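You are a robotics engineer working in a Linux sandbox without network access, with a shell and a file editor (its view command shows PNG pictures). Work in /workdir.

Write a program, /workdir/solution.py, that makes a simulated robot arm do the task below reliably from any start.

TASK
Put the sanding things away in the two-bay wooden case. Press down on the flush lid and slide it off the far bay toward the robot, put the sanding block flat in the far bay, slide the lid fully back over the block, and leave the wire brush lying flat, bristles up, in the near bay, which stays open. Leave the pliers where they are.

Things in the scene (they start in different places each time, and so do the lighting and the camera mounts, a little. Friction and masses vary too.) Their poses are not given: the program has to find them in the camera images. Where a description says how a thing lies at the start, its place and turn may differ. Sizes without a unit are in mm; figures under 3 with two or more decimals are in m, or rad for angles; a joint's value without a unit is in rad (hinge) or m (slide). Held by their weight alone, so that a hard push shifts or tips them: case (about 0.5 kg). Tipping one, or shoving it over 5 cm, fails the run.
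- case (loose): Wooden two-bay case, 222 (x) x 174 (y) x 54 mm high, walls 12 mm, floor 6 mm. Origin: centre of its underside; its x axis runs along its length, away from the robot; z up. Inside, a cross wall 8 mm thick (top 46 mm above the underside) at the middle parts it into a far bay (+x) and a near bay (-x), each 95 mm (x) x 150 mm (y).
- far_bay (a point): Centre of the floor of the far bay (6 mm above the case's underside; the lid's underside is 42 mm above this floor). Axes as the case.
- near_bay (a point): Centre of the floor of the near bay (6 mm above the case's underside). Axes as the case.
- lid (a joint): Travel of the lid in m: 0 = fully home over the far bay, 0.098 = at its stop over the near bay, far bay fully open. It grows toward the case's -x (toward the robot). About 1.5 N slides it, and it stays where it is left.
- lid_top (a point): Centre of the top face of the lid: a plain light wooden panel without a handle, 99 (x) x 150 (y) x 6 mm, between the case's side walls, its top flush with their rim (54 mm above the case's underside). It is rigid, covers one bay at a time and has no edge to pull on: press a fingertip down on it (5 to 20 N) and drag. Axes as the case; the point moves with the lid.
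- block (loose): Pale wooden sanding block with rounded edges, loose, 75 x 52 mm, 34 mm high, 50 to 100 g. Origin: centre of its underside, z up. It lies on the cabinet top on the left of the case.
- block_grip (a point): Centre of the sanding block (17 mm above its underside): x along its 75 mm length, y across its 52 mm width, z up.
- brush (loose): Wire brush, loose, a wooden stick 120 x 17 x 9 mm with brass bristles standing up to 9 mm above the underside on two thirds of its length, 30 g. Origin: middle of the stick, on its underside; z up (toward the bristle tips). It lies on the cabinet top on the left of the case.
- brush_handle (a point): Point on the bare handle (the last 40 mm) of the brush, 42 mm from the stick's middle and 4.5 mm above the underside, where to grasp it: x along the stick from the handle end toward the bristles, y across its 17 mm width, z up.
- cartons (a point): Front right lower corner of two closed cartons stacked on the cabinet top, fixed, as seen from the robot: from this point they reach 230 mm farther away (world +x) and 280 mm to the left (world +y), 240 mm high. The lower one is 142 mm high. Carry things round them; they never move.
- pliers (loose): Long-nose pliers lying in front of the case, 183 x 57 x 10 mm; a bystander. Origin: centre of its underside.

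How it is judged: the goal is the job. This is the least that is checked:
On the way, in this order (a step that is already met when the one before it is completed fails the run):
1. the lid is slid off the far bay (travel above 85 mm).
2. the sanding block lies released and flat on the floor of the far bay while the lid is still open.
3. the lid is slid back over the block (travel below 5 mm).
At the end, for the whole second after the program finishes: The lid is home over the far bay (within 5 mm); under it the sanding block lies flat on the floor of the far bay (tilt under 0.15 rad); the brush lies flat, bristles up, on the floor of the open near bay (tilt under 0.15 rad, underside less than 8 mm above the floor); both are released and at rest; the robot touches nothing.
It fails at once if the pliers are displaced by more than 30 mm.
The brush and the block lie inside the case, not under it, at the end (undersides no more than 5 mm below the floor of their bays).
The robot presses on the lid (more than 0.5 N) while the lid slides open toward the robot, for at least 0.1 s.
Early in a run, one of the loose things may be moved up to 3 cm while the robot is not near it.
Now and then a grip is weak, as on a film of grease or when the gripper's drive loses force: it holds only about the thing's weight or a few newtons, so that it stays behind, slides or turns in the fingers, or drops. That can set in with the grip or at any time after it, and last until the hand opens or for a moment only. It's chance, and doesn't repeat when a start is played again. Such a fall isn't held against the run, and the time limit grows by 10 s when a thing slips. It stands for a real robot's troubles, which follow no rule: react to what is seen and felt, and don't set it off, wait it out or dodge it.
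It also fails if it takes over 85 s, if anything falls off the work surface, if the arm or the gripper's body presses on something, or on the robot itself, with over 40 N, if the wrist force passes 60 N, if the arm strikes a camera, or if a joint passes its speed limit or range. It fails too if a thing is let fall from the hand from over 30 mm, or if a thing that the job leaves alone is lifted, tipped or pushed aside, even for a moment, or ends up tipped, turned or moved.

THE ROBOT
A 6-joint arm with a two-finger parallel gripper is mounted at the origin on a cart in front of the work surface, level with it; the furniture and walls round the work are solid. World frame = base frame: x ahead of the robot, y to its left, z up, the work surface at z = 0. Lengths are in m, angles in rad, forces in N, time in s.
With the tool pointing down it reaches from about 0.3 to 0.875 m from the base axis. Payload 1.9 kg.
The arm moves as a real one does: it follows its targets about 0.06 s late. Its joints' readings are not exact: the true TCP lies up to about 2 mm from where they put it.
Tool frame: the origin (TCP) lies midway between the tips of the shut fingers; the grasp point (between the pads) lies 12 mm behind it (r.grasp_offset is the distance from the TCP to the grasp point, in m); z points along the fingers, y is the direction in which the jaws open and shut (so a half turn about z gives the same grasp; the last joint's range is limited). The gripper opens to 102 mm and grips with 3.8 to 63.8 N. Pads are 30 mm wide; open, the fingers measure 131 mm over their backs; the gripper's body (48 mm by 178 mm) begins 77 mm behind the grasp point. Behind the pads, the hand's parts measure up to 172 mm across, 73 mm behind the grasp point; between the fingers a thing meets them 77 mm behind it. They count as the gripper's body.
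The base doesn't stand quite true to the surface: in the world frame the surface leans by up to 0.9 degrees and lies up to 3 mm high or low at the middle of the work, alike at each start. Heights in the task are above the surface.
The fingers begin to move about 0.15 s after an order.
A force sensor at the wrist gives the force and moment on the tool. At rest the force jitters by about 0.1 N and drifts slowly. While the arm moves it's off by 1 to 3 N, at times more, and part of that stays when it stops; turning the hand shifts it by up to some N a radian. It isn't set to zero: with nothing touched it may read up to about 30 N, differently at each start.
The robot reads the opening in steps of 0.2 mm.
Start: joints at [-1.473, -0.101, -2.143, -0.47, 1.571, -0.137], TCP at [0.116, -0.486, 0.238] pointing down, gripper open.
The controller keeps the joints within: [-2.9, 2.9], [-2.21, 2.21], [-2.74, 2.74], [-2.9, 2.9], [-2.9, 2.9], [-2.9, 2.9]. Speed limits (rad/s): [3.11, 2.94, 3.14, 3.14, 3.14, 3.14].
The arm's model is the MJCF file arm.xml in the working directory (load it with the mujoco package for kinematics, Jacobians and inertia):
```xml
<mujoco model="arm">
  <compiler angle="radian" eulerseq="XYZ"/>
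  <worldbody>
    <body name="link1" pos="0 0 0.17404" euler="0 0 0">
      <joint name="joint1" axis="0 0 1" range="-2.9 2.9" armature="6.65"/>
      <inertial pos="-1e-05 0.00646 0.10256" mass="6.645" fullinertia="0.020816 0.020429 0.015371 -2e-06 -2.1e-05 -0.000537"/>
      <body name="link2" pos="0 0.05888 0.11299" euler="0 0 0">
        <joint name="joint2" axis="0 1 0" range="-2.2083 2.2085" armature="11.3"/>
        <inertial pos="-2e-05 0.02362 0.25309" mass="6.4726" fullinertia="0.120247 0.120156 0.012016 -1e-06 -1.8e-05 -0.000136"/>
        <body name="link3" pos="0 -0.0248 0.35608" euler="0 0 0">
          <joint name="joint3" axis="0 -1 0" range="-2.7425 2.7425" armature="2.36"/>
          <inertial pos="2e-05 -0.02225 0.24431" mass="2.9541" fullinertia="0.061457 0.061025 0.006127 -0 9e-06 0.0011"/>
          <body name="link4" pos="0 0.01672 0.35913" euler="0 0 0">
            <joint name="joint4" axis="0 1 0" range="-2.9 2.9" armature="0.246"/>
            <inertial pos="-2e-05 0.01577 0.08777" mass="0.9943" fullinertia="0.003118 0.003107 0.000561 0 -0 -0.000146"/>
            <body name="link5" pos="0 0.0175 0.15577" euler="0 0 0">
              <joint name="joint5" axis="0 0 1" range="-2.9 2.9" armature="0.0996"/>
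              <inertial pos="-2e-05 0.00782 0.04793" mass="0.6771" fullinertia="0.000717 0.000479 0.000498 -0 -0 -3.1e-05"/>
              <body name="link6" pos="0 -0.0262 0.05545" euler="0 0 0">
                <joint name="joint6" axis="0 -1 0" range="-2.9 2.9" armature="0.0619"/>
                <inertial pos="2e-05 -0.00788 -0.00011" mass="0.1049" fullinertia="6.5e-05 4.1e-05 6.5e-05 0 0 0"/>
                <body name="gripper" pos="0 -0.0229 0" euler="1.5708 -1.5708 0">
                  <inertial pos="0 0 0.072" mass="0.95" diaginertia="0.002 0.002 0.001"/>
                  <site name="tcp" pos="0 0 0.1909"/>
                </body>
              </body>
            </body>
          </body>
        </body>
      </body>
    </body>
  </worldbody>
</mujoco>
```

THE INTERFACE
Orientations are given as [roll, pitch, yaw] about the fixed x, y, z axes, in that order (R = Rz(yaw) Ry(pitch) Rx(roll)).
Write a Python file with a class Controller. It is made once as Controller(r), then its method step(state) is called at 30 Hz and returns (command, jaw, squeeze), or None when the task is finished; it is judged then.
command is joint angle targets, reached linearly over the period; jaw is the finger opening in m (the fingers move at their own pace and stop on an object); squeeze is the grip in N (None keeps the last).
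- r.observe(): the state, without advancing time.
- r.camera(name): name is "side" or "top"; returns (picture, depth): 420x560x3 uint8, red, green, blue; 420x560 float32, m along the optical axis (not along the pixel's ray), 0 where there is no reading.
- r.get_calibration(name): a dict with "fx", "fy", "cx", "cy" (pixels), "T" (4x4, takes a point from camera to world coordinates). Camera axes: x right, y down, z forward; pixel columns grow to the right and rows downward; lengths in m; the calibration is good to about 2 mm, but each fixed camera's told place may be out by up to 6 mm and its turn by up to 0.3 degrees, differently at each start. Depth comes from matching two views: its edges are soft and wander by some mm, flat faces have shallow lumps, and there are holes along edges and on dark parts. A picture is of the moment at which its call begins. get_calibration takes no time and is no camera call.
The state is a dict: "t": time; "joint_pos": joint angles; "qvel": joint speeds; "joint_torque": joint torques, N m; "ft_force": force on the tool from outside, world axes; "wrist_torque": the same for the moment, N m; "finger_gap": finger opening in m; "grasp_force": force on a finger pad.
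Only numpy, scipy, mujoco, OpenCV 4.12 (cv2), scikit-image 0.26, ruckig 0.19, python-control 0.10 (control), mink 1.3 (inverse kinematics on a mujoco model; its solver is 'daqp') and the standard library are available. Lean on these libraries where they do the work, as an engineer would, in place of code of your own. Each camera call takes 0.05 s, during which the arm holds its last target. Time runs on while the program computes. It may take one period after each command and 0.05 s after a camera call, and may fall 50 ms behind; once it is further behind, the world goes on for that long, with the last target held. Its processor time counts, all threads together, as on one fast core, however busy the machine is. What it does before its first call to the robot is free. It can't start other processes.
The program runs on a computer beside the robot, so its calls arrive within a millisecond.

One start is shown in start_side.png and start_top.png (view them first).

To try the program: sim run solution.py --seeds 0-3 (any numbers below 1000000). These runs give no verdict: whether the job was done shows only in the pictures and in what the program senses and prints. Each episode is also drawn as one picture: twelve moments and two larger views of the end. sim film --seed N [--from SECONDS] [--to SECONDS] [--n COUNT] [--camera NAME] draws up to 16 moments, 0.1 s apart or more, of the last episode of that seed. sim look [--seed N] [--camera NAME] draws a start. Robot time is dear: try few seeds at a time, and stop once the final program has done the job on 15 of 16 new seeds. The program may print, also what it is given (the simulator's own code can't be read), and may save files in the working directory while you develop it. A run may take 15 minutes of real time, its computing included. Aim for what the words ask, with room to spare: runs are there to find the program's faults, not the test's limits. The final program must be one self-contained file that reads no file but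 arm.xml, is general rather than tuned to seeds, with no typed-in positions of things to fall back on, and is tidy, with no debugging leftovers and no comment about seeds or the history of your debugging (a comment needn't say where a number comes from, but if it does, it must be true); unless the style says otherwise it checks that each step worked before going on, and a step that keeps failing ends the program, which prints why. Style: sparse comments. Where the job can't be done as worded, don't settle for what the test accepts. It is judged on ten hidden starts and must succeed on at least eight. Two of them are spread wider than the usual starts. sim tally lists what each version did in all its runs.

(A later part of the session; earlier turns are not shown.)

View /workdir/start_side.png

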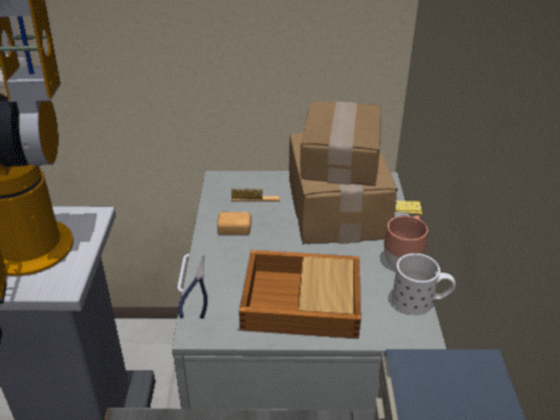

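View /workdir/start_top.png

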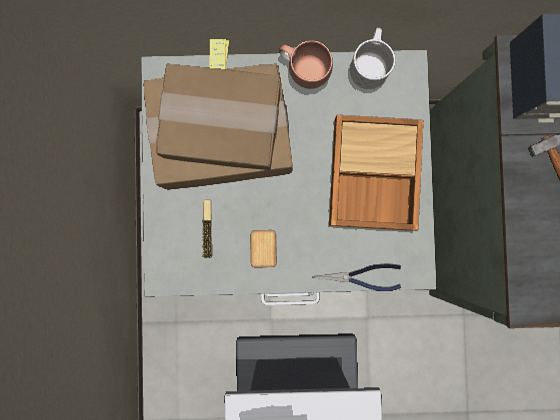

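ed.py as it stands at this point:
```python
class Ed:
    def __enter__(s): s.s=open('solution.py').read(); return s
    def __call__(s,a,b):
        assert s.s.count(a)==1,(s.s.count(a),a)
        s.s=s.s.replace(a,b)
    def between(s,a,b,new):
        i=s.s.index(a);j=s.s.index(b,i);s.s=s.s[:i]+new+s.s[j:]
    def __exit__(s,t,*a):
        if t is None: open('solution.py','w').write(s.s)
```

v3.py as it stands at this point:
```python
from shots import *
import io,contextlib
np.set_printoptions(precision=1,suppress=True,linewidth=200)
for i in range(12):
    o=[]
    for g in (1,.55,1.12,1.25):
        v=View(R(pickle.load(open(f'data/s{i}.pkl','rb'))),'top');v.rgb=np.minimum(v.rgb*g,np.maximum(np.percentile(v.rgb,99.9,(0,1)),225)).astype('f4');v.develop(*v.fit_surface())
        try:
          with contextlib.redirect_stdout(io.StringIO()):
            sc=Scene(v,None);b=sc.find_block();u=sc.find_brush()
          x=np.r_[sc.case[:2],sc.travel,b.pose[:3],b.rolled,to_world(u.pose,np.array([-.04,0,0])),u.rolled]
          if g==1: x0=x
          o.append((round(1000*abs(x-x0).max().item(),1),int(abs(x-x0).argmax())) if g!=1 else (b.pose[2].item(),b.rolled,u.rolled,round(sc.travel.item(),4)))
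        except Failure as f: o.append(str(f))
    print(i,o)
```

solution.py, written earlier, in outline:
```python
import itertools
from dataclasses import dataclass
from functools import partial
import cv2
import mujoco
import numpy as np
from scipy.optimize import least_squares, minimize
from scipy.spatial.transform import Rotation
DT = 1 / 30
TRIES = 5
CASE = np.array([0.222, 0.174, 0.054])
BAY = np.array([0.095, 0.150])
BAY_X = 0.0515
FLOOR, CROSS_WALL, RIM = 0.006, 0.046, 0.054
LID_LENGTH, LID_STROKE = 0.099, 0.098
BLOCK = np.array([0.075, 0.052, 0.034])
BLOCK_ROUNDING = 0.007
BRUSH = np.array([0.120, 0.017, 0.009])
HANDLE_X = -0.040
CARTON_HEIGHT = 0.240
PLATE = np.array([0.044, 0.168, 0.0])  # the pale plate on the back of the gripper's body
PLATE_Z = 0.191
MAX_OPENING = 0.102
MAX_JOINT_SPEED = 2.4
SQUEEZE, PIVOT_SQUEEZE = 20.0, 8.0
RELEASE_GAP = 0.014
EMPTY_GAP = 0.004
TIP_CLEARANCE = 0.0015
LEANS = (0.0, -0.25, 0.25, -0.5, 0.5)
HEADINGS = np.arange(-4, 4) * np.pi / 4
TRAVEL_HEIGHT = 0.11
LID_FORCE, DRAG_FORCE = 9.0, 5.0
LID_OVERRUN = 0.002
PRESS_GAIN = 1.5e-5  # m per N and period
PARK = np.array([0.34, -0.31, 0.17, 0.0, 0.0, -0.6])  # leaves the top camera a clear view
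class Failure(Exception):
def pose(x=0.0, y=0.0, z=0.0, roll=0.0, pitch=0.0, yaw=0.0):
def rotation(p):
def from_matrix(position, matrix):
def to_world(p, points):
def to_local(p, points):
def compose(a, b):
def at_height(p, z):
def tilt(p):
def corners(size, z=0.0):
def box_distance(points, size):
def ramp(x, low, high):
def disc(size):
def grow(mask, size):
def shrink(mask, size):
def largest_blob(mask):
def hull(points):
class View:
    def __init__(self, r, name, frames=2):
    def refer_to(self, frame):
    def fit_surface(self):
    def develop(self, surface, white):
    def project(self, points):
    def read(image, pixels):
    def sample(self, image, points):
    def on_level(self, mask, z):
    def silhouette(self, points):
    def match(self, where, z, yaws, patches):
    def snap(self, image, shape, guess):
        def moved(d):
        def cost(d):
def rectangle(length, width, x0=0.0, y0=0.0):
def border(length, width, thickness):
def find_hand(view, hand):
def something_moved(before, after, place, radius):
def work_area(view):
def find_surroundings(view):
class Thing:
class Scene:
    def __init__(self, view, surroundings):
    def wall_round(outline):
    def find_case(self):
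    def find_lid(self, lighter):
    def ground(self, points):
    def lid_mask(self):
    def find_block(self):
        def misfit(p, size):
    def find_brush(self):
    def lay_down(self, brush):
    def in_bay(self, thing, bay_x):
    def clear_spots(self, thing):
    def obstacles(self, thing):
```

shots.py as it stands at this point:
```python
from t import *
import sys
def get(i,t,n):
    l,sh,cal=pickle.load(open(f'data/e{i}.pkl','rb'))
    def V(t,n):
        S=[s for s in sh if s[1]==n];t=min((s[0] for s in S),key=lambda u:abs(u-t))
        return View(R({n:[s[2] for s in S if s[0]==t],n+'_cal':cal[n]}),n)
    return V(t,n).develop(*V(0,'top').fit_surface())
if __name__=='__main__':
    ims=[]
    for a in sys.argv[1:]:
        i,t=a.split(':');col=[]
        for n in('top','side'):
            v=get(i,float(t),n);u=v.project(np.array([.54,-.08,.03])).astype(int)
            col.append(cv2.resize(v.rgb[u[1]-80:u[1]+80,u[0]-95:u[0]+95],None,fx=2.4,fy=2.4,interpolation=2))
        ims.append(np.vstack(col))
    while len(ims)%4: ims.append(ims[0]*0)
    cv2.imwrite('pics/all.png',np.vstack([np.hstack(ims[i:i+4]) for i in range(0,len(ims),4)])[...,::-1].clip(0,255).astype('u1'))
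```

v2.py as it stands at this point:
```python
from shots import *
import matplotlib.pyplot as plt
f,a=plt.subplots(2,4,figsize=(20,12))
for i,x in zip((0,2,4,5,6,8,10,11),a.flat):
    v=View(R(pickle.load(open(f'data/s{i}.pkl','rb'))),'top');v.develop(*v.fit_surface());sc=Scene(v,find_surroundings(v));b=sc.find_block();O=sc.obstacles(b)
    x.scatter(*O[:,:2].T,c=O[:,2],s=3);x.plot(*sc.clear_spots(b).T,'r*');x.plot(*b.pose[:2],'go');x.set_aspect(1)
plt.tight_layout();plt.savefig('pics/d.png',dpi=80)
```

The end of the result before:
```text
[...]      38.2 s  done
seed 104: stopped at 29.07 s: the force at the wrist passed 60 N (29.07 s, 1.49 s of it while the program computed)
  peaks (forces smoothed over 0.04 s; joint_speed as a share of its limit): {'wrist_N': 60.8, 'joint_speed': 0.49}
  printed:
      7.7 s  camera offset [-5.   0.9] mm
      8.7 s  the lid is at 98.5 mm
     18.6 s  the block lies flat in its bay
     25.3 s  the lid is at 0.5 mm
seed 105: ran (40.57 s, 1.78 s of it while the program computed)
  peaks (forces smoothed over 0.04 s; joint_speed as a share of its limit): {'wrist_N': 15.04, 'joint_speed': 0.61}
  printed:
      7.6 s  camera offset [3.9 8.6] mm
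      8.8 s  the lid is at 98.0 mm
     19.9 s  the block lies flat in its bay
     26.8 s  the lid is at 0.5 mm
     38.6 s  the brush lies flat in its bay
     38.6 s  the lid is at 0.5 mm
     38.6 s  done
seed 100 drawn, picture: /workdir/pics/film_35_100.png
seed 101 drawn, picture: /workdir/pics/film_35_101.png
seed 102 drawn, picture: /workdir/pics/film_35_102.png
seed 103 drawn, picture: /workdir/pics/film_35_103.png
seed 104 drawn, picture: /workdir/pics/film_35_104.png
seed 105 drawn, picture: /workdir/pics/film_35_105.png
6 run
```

```bash
cd /workdir; sed -i "s/or st\['t'\]>79:/or st['t']>79 or st['ft_force'][2]-s.log[0]['ft_force'][2]>28:/" mk.sh; bash mk.sh 104; python - <<'E'
import pickle,numpy as np
from solution import *
np.set_printoptions(precision=4,suppress=True,linewidth=200);A=Arm()
try:
  l=pickle.load(open('data/e104.pkl','rb'))[0]
  for s in l[-14:]: print(round(s['t'],2),s['hand'],A.forward(s['joint_pos'])[0],s['ft_force']-l[0]['ft_force'],s['stack'][2:])
except Exception as e: print(e)
for i in range(1,12):
    l=pickle.load(open(f'data/e{i}.pkl','rb'))[0];o=[]
    for a,b in zip(l,l[1:]):
        if 'touch' in a['stack'] and 'touch' not in b['stack'] and 'pick' in a['stack']: o.append(a['hand'][:3])
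    print(i,*o)
E
```

View /workdir/pics/film_35_104.png

```text
seed 104: ran (29.05 s, 1.44 s of it while the program computed)
  peaks (forces smoothed over 0.04 s; joint_speed as a share of its limit): {'wrist_N': 70.59, 'joint_speed': 0.49}
  printed:
      7.8 s  camera offset [-5.  1.] mm
      8.8 s  the lid is at 98.0 mm
       case [ 0.5431 -0.1784 -0.1455] rel [-0.1996  0.1767  0.    ] 3.012
       thing [0.4222 0.018  0.     0.     0.     2.8666] 0.034 0.0 (array([0.    , 0.    , 0.0055, 0.    , 0.    , 0.    ]), 0.079)
       case [ 0.543  -0.1783 -0.1457] rel [-0.0003 -0.002   0.006 ] 3.117
     18.7 s  the block lies flat in its bay
     25.4 s  the lid is at 0.5 mm
       case [ 0.5453 -0.1798 -0.1505] rel [-0.1053  0.3862  0.    ] -3.065
       thing [ 0.4482  0.2255  0.      0.     -0.     -3.2157] 0.009 0.0 (array([-0.04  ,  0.    ,  0.0015,  0.    ,  0.    ,  0.    ]), 0.044)
    data/r1799219805332031648.pkl dz -0.005980717752200706
seed 104 drawn, picture: /workdir/pics/film_36_104.png
1 run
28.61 [ 0.4881  0.2226  0.054   0.      0.     -0.0741] [0.4936 0.2234 0.0553] [-1.4683  1.3486 -0.4124] ['pick', 'lower', 'aim']
28.64 [ 0.4881  0.2226  0.0487  0.      0.     -0.0741] [0.4934 0.2234 0.0498] [-1.1406  0.9098 -0.295 ] ['pick', 'lower', 'aim']
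28.68 [ 0.4881  0.2226  0.0435  0.      0.     -0.0741] [0.4931 0.2232 0.0443] [-1.4084 -0.1531  0.7193] ['pick', 'lower', 'aim']
28.71 [ 0.4881  0.2226  0.0385  0.      0.     -0.0741] [0.4929 0.223  0.0387] [-1.2404  1.0656  0.6502] ['pick', 'lower', 'aim']
28.74 [ 0.4881  0.2226  0.0338  0.      0.     -0.0741] [0.4927 0.2228 0.0332] [-0.7444  1.6734  0.2871] ['pick', 'lower', 'aim']
28.77 [ 0.4881  0.2226  0.0293  0.      0.     -0.0741] [0.4924 0.2226 0.0278] [ 0.4756  2.4605 -1.1482] ['pick', 'lower', 'aim']
28.81 [ 0.4881  0.2226  0.0252  0.      0.     -0.0741] [0.492  0.2223 0.0225] [-1.7484  1.8984 -0.1633] ['pick', 'lower', 'aim']
28.84 [ 0.4881  0.2226  0.0214  0.      0.     -0.0741] [0.4915 0.222  0.0174] [-0.8135  1.9311 -0.1352] ['pick', 'lower', 'aim']
28.88 [ 0.4881  0.2226  0.0181  0.      0.     -0.0741] [0.491  0.2217 0.0126] [-1.1113  2.1671 -0.2563] ['pick', 'lower', 'aim']
28.91 [ 0.4881  0.2226  0.0152  0.      0.     -0.0741] [0.4907 0.2215 0.0083] [-1.6109  2.0045 -0.8293] ['pick', 'lower', 'aim']
28.94 [ 0.4881  0.2226  0.0127  0.      0.     -0.0741] [0.4905 0.2214 0.0044] [-0.3829  1.3562 -0.6623] ['pick', 'lower', 'aim']
28.98 [ 0.4881  0.2226  0.0107  0.      0.     -0.0741] [0.4904 0.2212 0.0011] [-0.8033  1.477   0.0435] ['pick', 'lower', 'aim']
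29.01 [ 0.4881  0.2226  0.0092  0.      0.     -0.0741] [ 0.4904  0.2211 -0.0017] [-0.7059  1.729  -1.1153] ['pick', 'lower', 'aim']
29.04 [ 0.4881  0.2226  0.0126  0.      0.     -0.0741] [ 0.4908  0.2213 -0.0031] [-80.3642 -32.0812 109.7016] ['pick', 'lower', 'aim']
1 [ 0.4655  0.1495 -0.0006]
2 [0.5044 0.0063 0.0002]
3 [0.5126 0.1284 0.0008] [ 0.5873 -0.183   0.0099] [0.4298 0.0455 0.0008]
4 [ 0.4573 -0.0178  0.0001]
5 [0.4487 0.1583 0.0005]
6 [0.4647 0.2449 0.0004] [ 0.4679 -0.0553  0.0003]
7 [0.5131 0.0302 0.0039]
8 [0.4983 0.1578 0.0001] [ 0.5692 -0.1799  0.0062] [0.4644 0.0204 0.0106] [0.4655 0.0361 0.0003]
9 [0.5205 0.2669 0.0001] [ 0.4538 -0.0212  0.0001]
10 [ 0.4414  0.0757 -0.0005] [0.454  0.0663 0.0096]
11 [0.4794 0.2719 0.0002] [ 0.4724 -0.033   0.0002]
```

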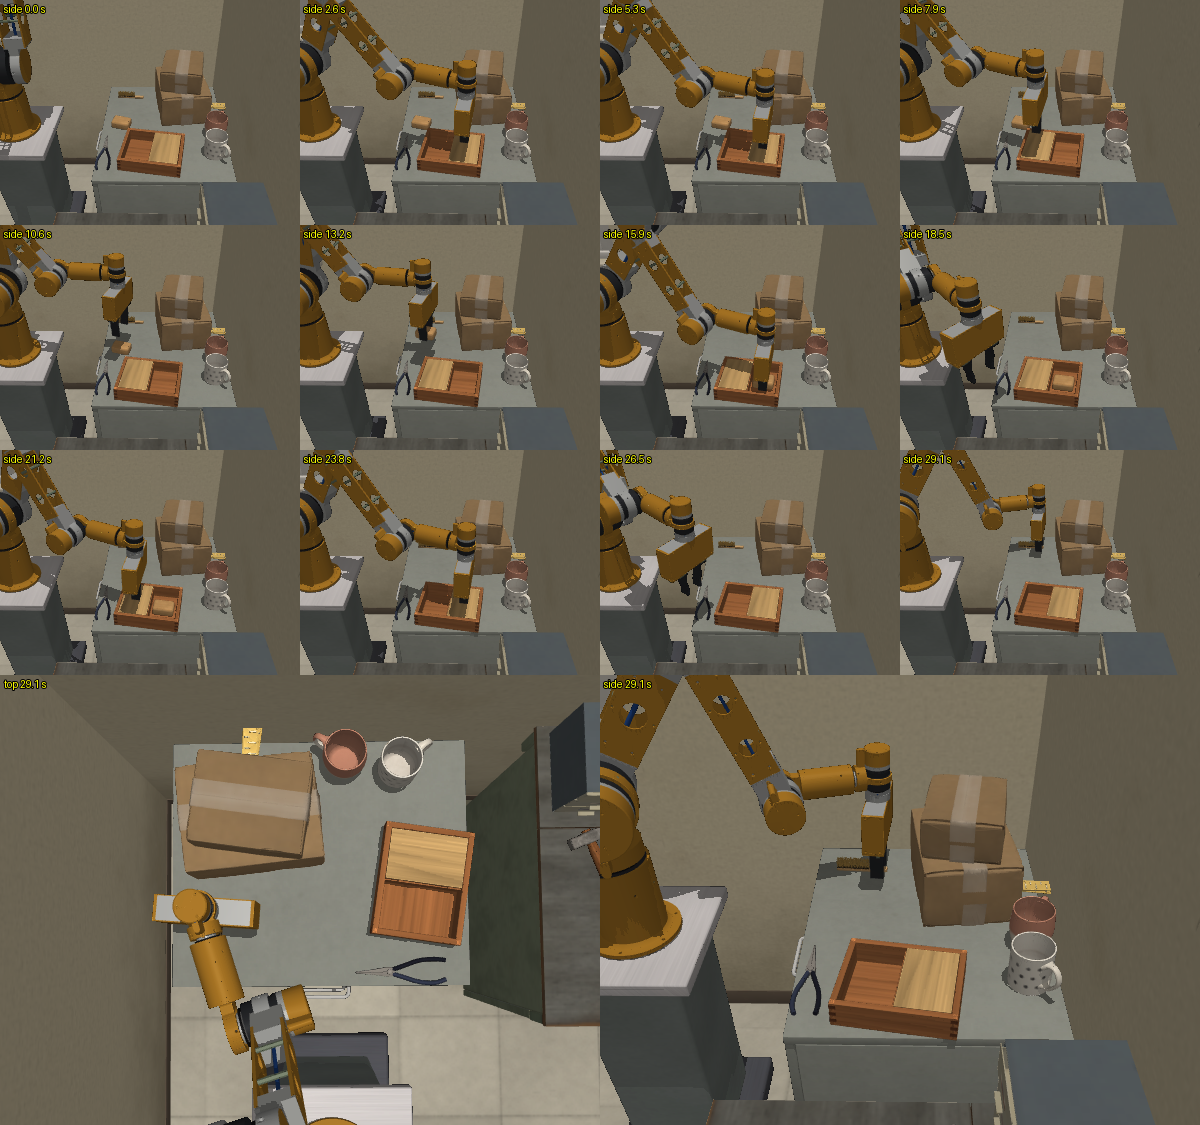

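```bash
cd /workdir; cat > v2.py <<'E'
from shots import *
import matplotlib.pyplot as plt
np.set_printoptions(precision=4,suppress=True,linewidth=200);A=Arm()
for i in [104]+list(range(1,12)):
    l,sh,cal=pickle.load(open(f'data/e{i}.pkl','rb'))
    v=View(R({'top':[s[2] for s in sh[:2]],'top_cal':cal['top']}),'top');S=v.fit_surface()[0]
    print(i,S[2:5],*[A.forward(a['joint_pos'])[0] for a,b in zip(l,l[1:]) if 'touch' in a['stack'] and 'touch' not in b['stack'] and 'bring' not in a['stack']][:3])
    if i==104:
        f,a=plt.subplots(2,2,figsize=(20,13));a=a.ravel();plt.colorbar(a[0].imshow(v.height,vmin=-.02,vmax=.02,cmap='turbo'));a[1].imshow(largest_blob(shrink(abs(v.height)<.025,3)))
        t=[s['t'] for s in l];a[2].plot(t,[s['ft_force'][2] for s in l]);a[3].plot(t,[s['hand'][2] for s in l])
plt.tight_layout();plt.savefig('pics/d.png',dpi=80)
E
python v2.py
```

View /workdir/pics/d.png

```text
104 [ 0.0042 -0.03    0.0088] [ 0.6007 -0.1632  0.0535] [ 0.5006 -0.1708  0.053 ]
1 [-0.0103 -0.0033 -0.0041] [ 0.6458 -0.1165  0.0532] [ 0.5529 -0.1387  0.0529] [ 0.4684  0.1445 -0.003 ]
2 [-0.0088 -0.0061 -0.0048] [ 0.6832 -0.1433  0.0536] [ 0.5831 -0.1265  0.0529] [ 0.4989  0.007  -0.0021]
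3 [-0.003  -0.008  -0.0049] [ 0.686  -0.1782  0.0538] [ 0.5909 -0.1763  0.0533] [ 0.5116  0.1332 -0.0028]
4 [-0.0054 -0.0053 -0.0035] [ 0.6279 -0.1638  0.0534] [ 0.5426 -0.1494  0.0529] [ 0.4627 -0.0201 -0.002 ]
5 [-0.004  -0.007  -0.0052] [ 0.6081 -0.1451  0.0532] [ 0.5317 -0.1507  0.0528] [ 0.4498  0.1575 -0.0032]
6 [-0.0003 -0.0066 -0.0046] [ 0.6042 -0.1762  0.0534] [ 0.5049 -0.1696  0.0528] [ 0.4638  0.2467 -0.0037]
7 [-0.0068 -0.0054 -0.0086] [ 0.6115 -0.1387  0.0532] [ 0.5133 -0.1283  0.0526] [0.5113 0.0313 0.0016]
8 [-0.0075 -0.006  -0.0056] [ 0.6674 -0.1666  0.0536] [ 0.5699 -0.1736  0.0532] [ 0.4987  0.1614 -0.0031]
9 [ 0.001  -0.0061 -0.0033] [ 0.6401 -0.118   0.0532] [ 0.5424 -0.1304  0.0527] [ 0.5142  0.2644 -0.0036]
10 [-0.0077 -0.0017 -0.0057] [ 0.6315 -0.1582  0.0534] [ 0.5385 -0.1452  0.0528] [ 0.4409  0.075  -0.0026]
11 [-0.0087 -0.0064 -0.003 ] [ 0.6431 -0.1614  0.0535] [ 0.5532 -0.1407  0.0529] [ 0.4854  0.2741 -0.0038]
```

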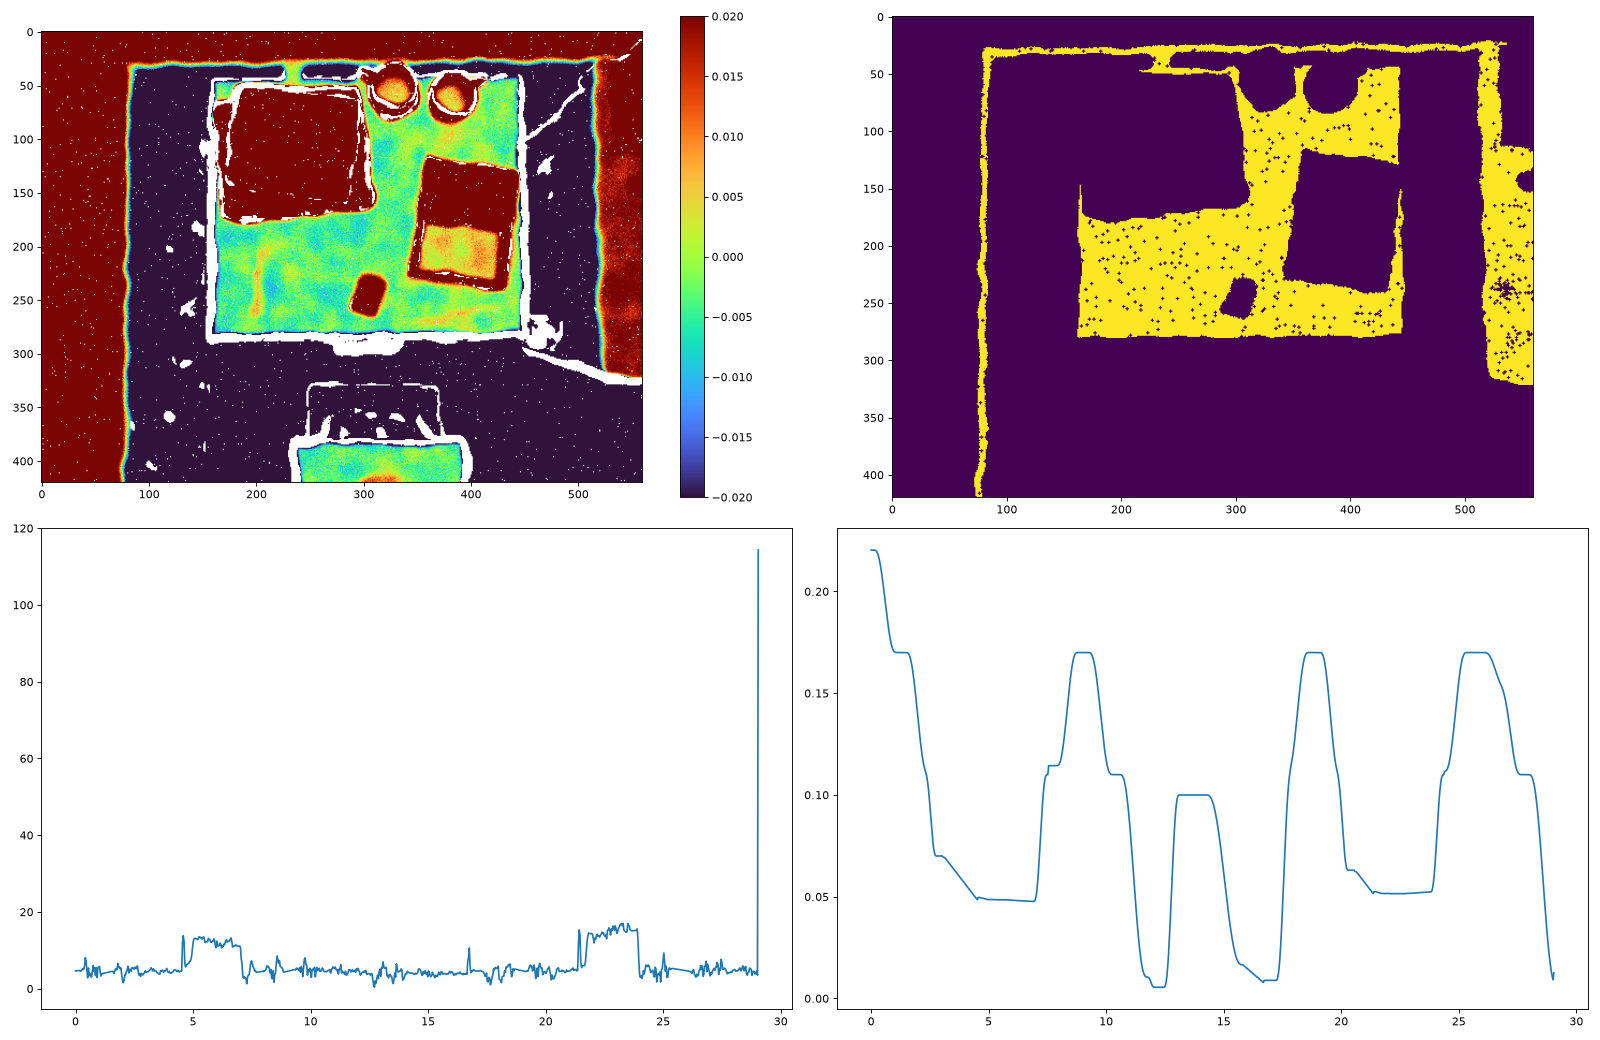

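```bash
cd /workdir; python - <<'E'
from ed import Ed
with Ed() as e:
    e("""        top = largest_blob(shrink(np.abs(self.height) < 0.025, 3))
        points = self.points[top][::5]
""","""        level = np.abs(self.height) < 0.025
        top = largest_blob(shrink(grow(level, 3), 21)) & level  # cuts thin bridges to walls and other furniture
        white = np.median(self.rgb[top], axis=0)
        balanced = self.rgb / white
        points = self.points[top & (np.ptp(balanced, axis=-1) < 0.1 * balanced.max(axis=-1))][::3]
""")
    e("pitch=-plane[0]), np.median(self.rgb[top], axis=0)","pitch=-plane[0]), white")
    e("arm.lower(z + 0.005, zero, 0.16)","arm.lower(z + 0.0065, zero, 0.16)")
    e("""        yield from self.travel(PARK) if self.scene else self.arm.move(PARK)
""","""        yield from (self.travel(PARK) if self.scene else self.arm.move(PARK))
""")
E
python v2.py | cut -c1-32; python v3.py; sim run solution.py --seeds 104,200-204
```

```text
104 [-0.0031 -0.0051 -0.0002] [ 
1 [-0.0071 -0.0051  0.0035] [ 0.
2 [-0.007  -0.0067 -0.0007] [ 0.
3 [-0.002  -0.0087 -0.0023] [ 0.
4 [-0.005  -0.0047 -0.0024] [ 0.
5 [-0.0035 -0.0082 -0.0038] [ 0.
6 [-0.0001 -0.0061 -0.0032] [ 0.
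7 [-0.0063 -0.0053 -0.0074] [ 0.
8 [-0.007  -0.0062 -0.0045] [ 0.
9 [ 0.0022 -0.0082 -0.0006] [ 0.
10 [-0.0066 -0.0018 -0.0032] [ 0
11 [-0.0074 -0.0082 -0.0003] [ 0
0 [(0.0, 0.0, 0.0, 0.001), (0.0, 0), (0.1, 7), (0.1, 7)]
1 [(0.0, 0.0, 0.0, 0.0015), (0.0, 0), (0.1, 7), (0.1, 1)]
2 [(0.0, 0.0, 0.0, 0.004), (0.1, 7), (0.0, 4), (0.5, 2)]
3 [(0.0, 0.0, 0.0, 0.0075), (0.0, 0), (0.5, 2), (0.5, 2)]
4 [(0.0, 0.0, 0.0, 0.0075), (0.1, 3), (1.1, 3), (3141.6, 10)]
5 [(0.0, 0.0, 0.0, 0.0025), (0.1, 8), (0.1, 8), (0.7, 7)]
6 [(0.0, 0.0, 0.0, 0.001), (0.0, 7), (0.1, 3), (1.3, 3)]
7 [(0.0, 0.0, 0.0, 0.001), (0.0, 0), (0.1, 7), (0.1, 8)]
8 [(0.0, 0.0, 0.0, 0.001), (0.0, 1), (0.3, 3), (3141.6, 10)]
9 [(0.0, 0.0, 0.0, 0.0065), (0.1, 8), (0.5, 2), (1.2, 3)]
10 [(0.0, 0.0, 0.0, 0.0065), (0.0, 0), (0.2, 7), (0.5, 2)]
11 [(0.0, 0.0, 0.0, 0.002), (0.0, 0), (0.5, 2), (0.6, 7)]
seed 104: ran (39.43 s, 1.85 s of it while the program computed)
  peaks (forces smoothed over 0.04 s; joint_speed as a share of its limit): {'wrist_N': 16.73, 'joint_speed': 0.56}
  printed:
      7.3 s  camera offset [-4.5  0.8] mm
      8.5 s  the lid is at 98.0 mm
     18.1 s  the block lies flat in its bay
     24.7 s  the lid is at 0.5 mm
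     37.6 s  the brush lies flat in its bay
     37.6 s  the lid is at 0.5 mm
     37.6 s  done
seed 200: ran (44.18 s, 2.02 s of it while the program computed)
  peaks (forces smoothed over 0.04 s; joint_speed as a share of its limit): {'wrist_N': 14.53, 'joint_speed': 0.64}
  printed:
      3.0 s  the case has moved since the last look
     10.9 s  camera offset [-3.4 -5.1] mm
     12.0 s  the lid is at 98.0 mm
     22.7 s  the block lies flat in its bay
     29.4 s  the lid is at 0.5 mm
     42.2 s  the brush lies flat in its bay
     42.2 s  the lid is at 0.5 mm
     42.2 s  done
seed 201: ran (40.38 s, 1.8 s of it while the program computed)
  peaks (forces smoothed over 0.04 s; joint_speed as a share of its limit): {'wrist_N': 13.76, 'joint_speed': 0.64}
  printed:
      7.2 s  camera offset [0.7 2.2] mm
      8.4 s  the lid is at 97.5 mm
     19.1 s  the block lies flat in its bay
     25.8 s  the lid is at -0.0 mm
     38.3 s  the brush lies flat in its bay
     38.3 s  the lid is at -0.5 mm
     38.3 s  done
seed 202: ran (40.79 s, 1.64 s of it while the program computed)
  peaks (forces smoothed over 0.04 s; joint_speed as a share of its limit): {'wrist_N': 15.83, 'joint_speed': 0.64}
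  printed:
      7.1 s  camera offset [ 4.2 -3.8] mm
      8.4 s  the lid is at 99.0 mm
     19.7 s  the block lies flat in its bay
     26.5 s  the lid is at -0.0 mm
     38.9 s  the brush lies flat in its bay
     38.9 s  the lid is at -0.0 mm
     38.9 s  done
seed 203: ran (40.68 s, 1.93 s of it while the program computed)
  peaks (forces smoothed over 0.04 s; joint_speed as a share of its limit): {'wrist_N': 13.4, 'joint_speed': 0.64}
  printed:
      7.4 s  camera offset [-0.2  6.1] mm
      8.5 s  the lid is at 98.0 mm
     18.7 s  the block lies flat in its bay
     25.4 s  the lid is at -0.0 mm
     38.7 s  the brush lies flat in its bay
     38.7 s  the lid is at 0.5 mm
     38.7 s  done
seed 204: ran (40.61 s, 1.89 s of it while the program computed)
  peaks (forces smoothed over 0.04 s; joint_speed as a share of its limit): {'wrist_N': 21.32, 'joint_speed': 0.63}
  printed:
      7.1 s  camera offset [ 4.8 -3.8] mm
      8.3 s  the lid is at 98.0 mm
     18.4 s  the block lies flat in its bay
     25.2 s  the lid is at 0.5 mm
     38.7 s  the brush lies flat in its bay
     38.7 s  the lid is at 0.5 mm
     38.7 s  done
seed 104 drawn, picture: /workdir/pics/film_42_104.png
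seed 200 drawn, picture: /workdir/pics/film_42_200.png
seed 201 drawn, picture: /workdir/pics/film_42_201.png
seed 202 drawn, picture: /workdir/pics/film_42_202.png
seed 203 drawn, picture: /workdir/pics/film_42_203.png
seed 204 drawn, picture: /workdir/pics/film_42_204.png
6 run
```

```bash
cd /workdir; sim run solution.py --seeds 205-210 | grep -v 'printed\|offset'
```

```text
seed 205: ran (40.31 s, 1.82 s of it while the program computed)
  peaks (forces smoothed over 0.04 s; joint_speed as a share of its limit): {'wrist_N': 15.46, 'joint_speed': 0.62}
      8.5 s  the lid is at 98.0 mm
     19.0 s  the block lies flat in its bay
     25.8 s  the lid is at -0.0 mm
     38.4 s  the brush lies flat in its bay
     38.4 s  the lid is at -0.0 mm
     38.4 s  done
seed 206: ran (39.62 s, 1.93 s of it while the program computed)
  peaks (forces smoothed over 0.04 s; joint_speed as a share of its limit): {'wrist_N': 14.53, 'joint_speed': 0.64}
      8.1 s  the lid is at 98.5 mm
     18.3 s  the block lies flat in its bay
     25.1 s  the lid is at 0.5 mm
     37.6 s  the brush lies flat in its bay
     37.6 s  the lid is at -0.0 mm
     37.6 s  done
seed 207: ran (40.04 s, 1.72 s of it while the program computed)
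  peaks (forces smoothed over 0.04 s; joint_speed as a share of its limit): {'wrist_N': 16.61, 'joint_speed': 0.64}
      9.0 s  the lid is at 98.0 mm
     20.0 s  the block lies flat in its bay
     26.7 s  the lid is at -0.0 mm
     38.2 s  the brush lies flat in its bay
     38.2 s  the lid is at -0.0 mm
     38.2 s  done
seed 208: ran (40.34 s, 1.99 s of it while the program computed)
  peaks (forces smoothed over 0.04 s; joint_speed as a share of its limit): {'wrist_N': 22.32, 'joint_speed': 0.64}
      8.4 s  the lid is at 97.5 mm
     19.3 s  the block lies flat in its bay
     25.9 s  the lid is at -0.5 mm
     38.2 s  the brush lies flat in its bay
     38.2 s  the lid is at -0.5 mm
     38.2 s  done
seed 209: ran (40.88 s, 2.03 s of it while the program computed)
  peaks (forces smoothed over 0.04 s; joint_speed as a share of its limit): {'wrist_N': 18.72, 'joint_speed': 0.64}
      8.2 s  the lid is at 98.0 mm
     19.6 s  the block lies flat in its bay
     26.5 s  the lid is at 0.5 mm
     38.8 s  the brush lies flat in its bay
     38.8 s  the lid is at 0.5 mm
     38.8 s  done
seed 210: ran (43.0 s, 2.18 s of it while the program computed)
  peaks (forces smoothed over 0.04 s; joint_speed as a share of its limit): {'wrist_N': 17.85, 'joint_speed': 0.64}
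      3.0 s  the case has moved since the last look
     11.6 s  the lid is at 98.5 mm
     22.1 s  the block lies flat in its bay
     28.9 s  the lid is at -0.0 mm
     41.0 s  the brush lies flat in its bay
     41.0 s  the lid is at -0.0 mm
     41.0 s  done
seed 205 drawn, picture: /workdir/pics/film_48_205.png
seed 206 drawn, picture: /workdir/pics/film_48_206.png
seed 207 drawn, picture: /workdir/pics/film_48_207.png
seed 208 drawn, picture: /workdir/pics/film_48_208.png
seed 209 drawn, picture: /workdir/pics/film_48_209.png
seed 210 drawn, picture: /workdir/pics/film_48_210.png
6 run
```

```bash
cd /workdir; sim run solution.py --seeds 211-215 | grep -v 'printed\|offset\|drawn'; sim tally | tail -5; python - <<'E'
import cv2,glob,numpy as np
ims=[]
for s in range(200,216):
    im=cv2.imread(sorted(glob.glob(f'pics/film_*_{s}.png'))[-1])
    a=np.hstack([im[720:1020,140:480],cv2.resize(im[450:675,90:230],(187,300))]);cv2.putText(a,str(s),(5,20),0,.7,(0,255,255),2);ims.append(a)
cv2.imwrite('pics/all.png',np.vstack([np.hstack(ims[i:i+4]) for i in range(0,16,4)]))
E
grep -n 'DBG\|seed\|print(\|open(' solution.py
```

View /workdir/pics/all.png

```text
seed 211: ran (39.68 s, 1.96 s of it while the program computed)
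  peaks (forces smoothed over 0.04 s; joint_speed as a share of its limit): {'wrist_N': 17.13, 'joint_speed': 0.64}
      8.4 s  the lid is at 98.0 mm
     18.2 s  the block lies flat in its bay
     25.0 s  the lid is at -0.0 mm
     37.7 s  the brush lies flat in its bay
     37.7 s  the lid is at -0.0 mm
     37.7 s  done
seed 212: ran (39.8 s, 2.02 s of it while the program computed)
  peaks (forces smoothed over 0.04 s; joint_speed as a share of its limit): {'wrist_N': 20.12, 'joint_speed': 0.64}
      8.8 s  the lid is at 98.0 mm
     19.4 s  the block lies flat in its bay
     26.2 s  the lid is at 0.5 mm
     37.8 s  the brush lies flat in its bay
     37.8 s  the lid is at 0.5 mm
     37.8 s  done
seed 213: ran (40.38 s, 1.99 s of it while the program computed)
  peaks (forces smoothed over 0.04 s; joint_speed as a share of its limit): {'wrist_N': 16.86, 'joint_speed': 0.64}
      8.2 s  the lid is at 98.5 mm
     18.7 s  the block lies flat in its bay
     25.4 s  the lid is at -0.0 mm
     38.3 s  the brush lies flat in its bay
     38.3 s  the lid is at -0.0 mm
     38.3 s  done
seed 214: ran (43.25 s, 2.37 s of it while the program computed)
  peaks (forces smoothed over 0.04 s; joint_speed as a share of its limit): {'wrist_N': 17.03, 'joint_speed': 0.64}
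      3.1 s  the case has moved since the last look
     12.0 s  the lid is at 98.0 mm
     22.8 s  the block lies flat in its bay
     29.4 s  the lid is at -0.0 mm
     41.2 s  the brush lies flat in its bay
     41.2 s  the lid is at -0.5 mm
     41.2 s  done
seed 215: ran (40.03 s, 2.01 s of it while the program computed)
  peaks (forces smoothed over 0.04 s; joint_speed as a share of its limit): {'wrist_N': 13.09, 'joint_speed': 0.64}
      8.7 s  the lid is at 98.0 mm
     18.3 s  the block lies flat in its bay
     25.2 s  the lid is at -0.0 mm
     38.1 s  the brush lies flat in its bay
     38.1 s  the lid is at -0.0 mm
     38.1 s  done
5 run
version 8, dev.py: 3 runs, on seeds 3,8,11; peak wrist force 37 N, highest fall 48 mm, largest shift of a thing to be left alone 0 mm
version 9, dev.py: 1 runs, on seeds 10; peak wrist force 19 N, highest fall 1 mm, largest shift of a thing to be left alone 0 mm
version 10, solution.py: 6 runs, on seeds 100-105; peak wrist force 61 N, highest fall 0 mm, largest shift of a thing to be left alone 0 mm
version 11, dev.py: 1 runs, on seeds 104; peak wrist force 71 N, highest fall 0 mm, largest shift of a thing to be left alone 0 mm
version 12, solution.py as it stands: 17 runs, on seeds 104,200-215; peak wrist force 22 N, highest fall 0 mm, largest shift of a thing to be left alone 0 mm
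809:        print(f"{self.arm.state['t']:5.1f} s  {text}")
```

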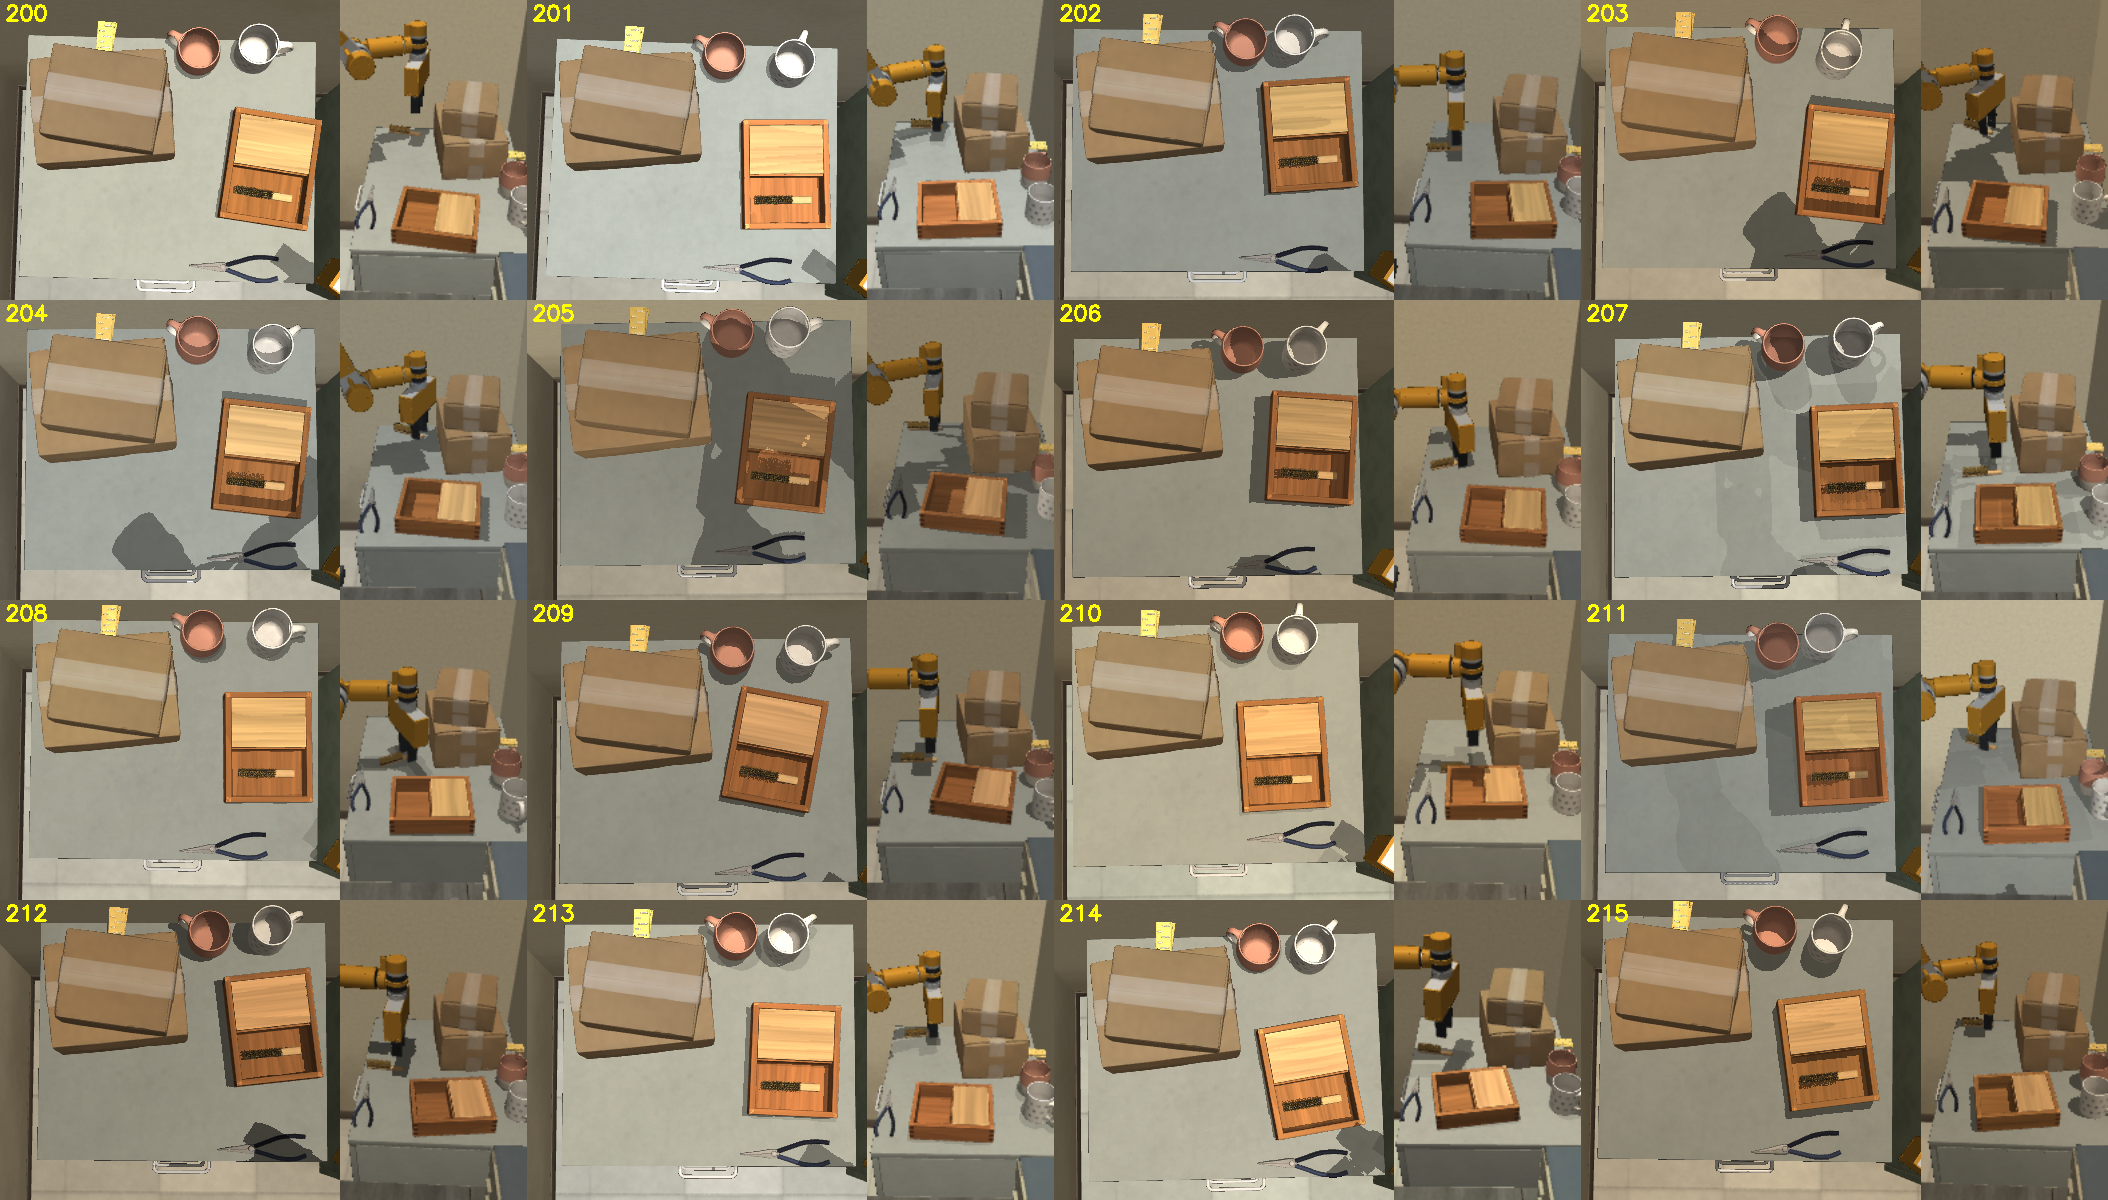

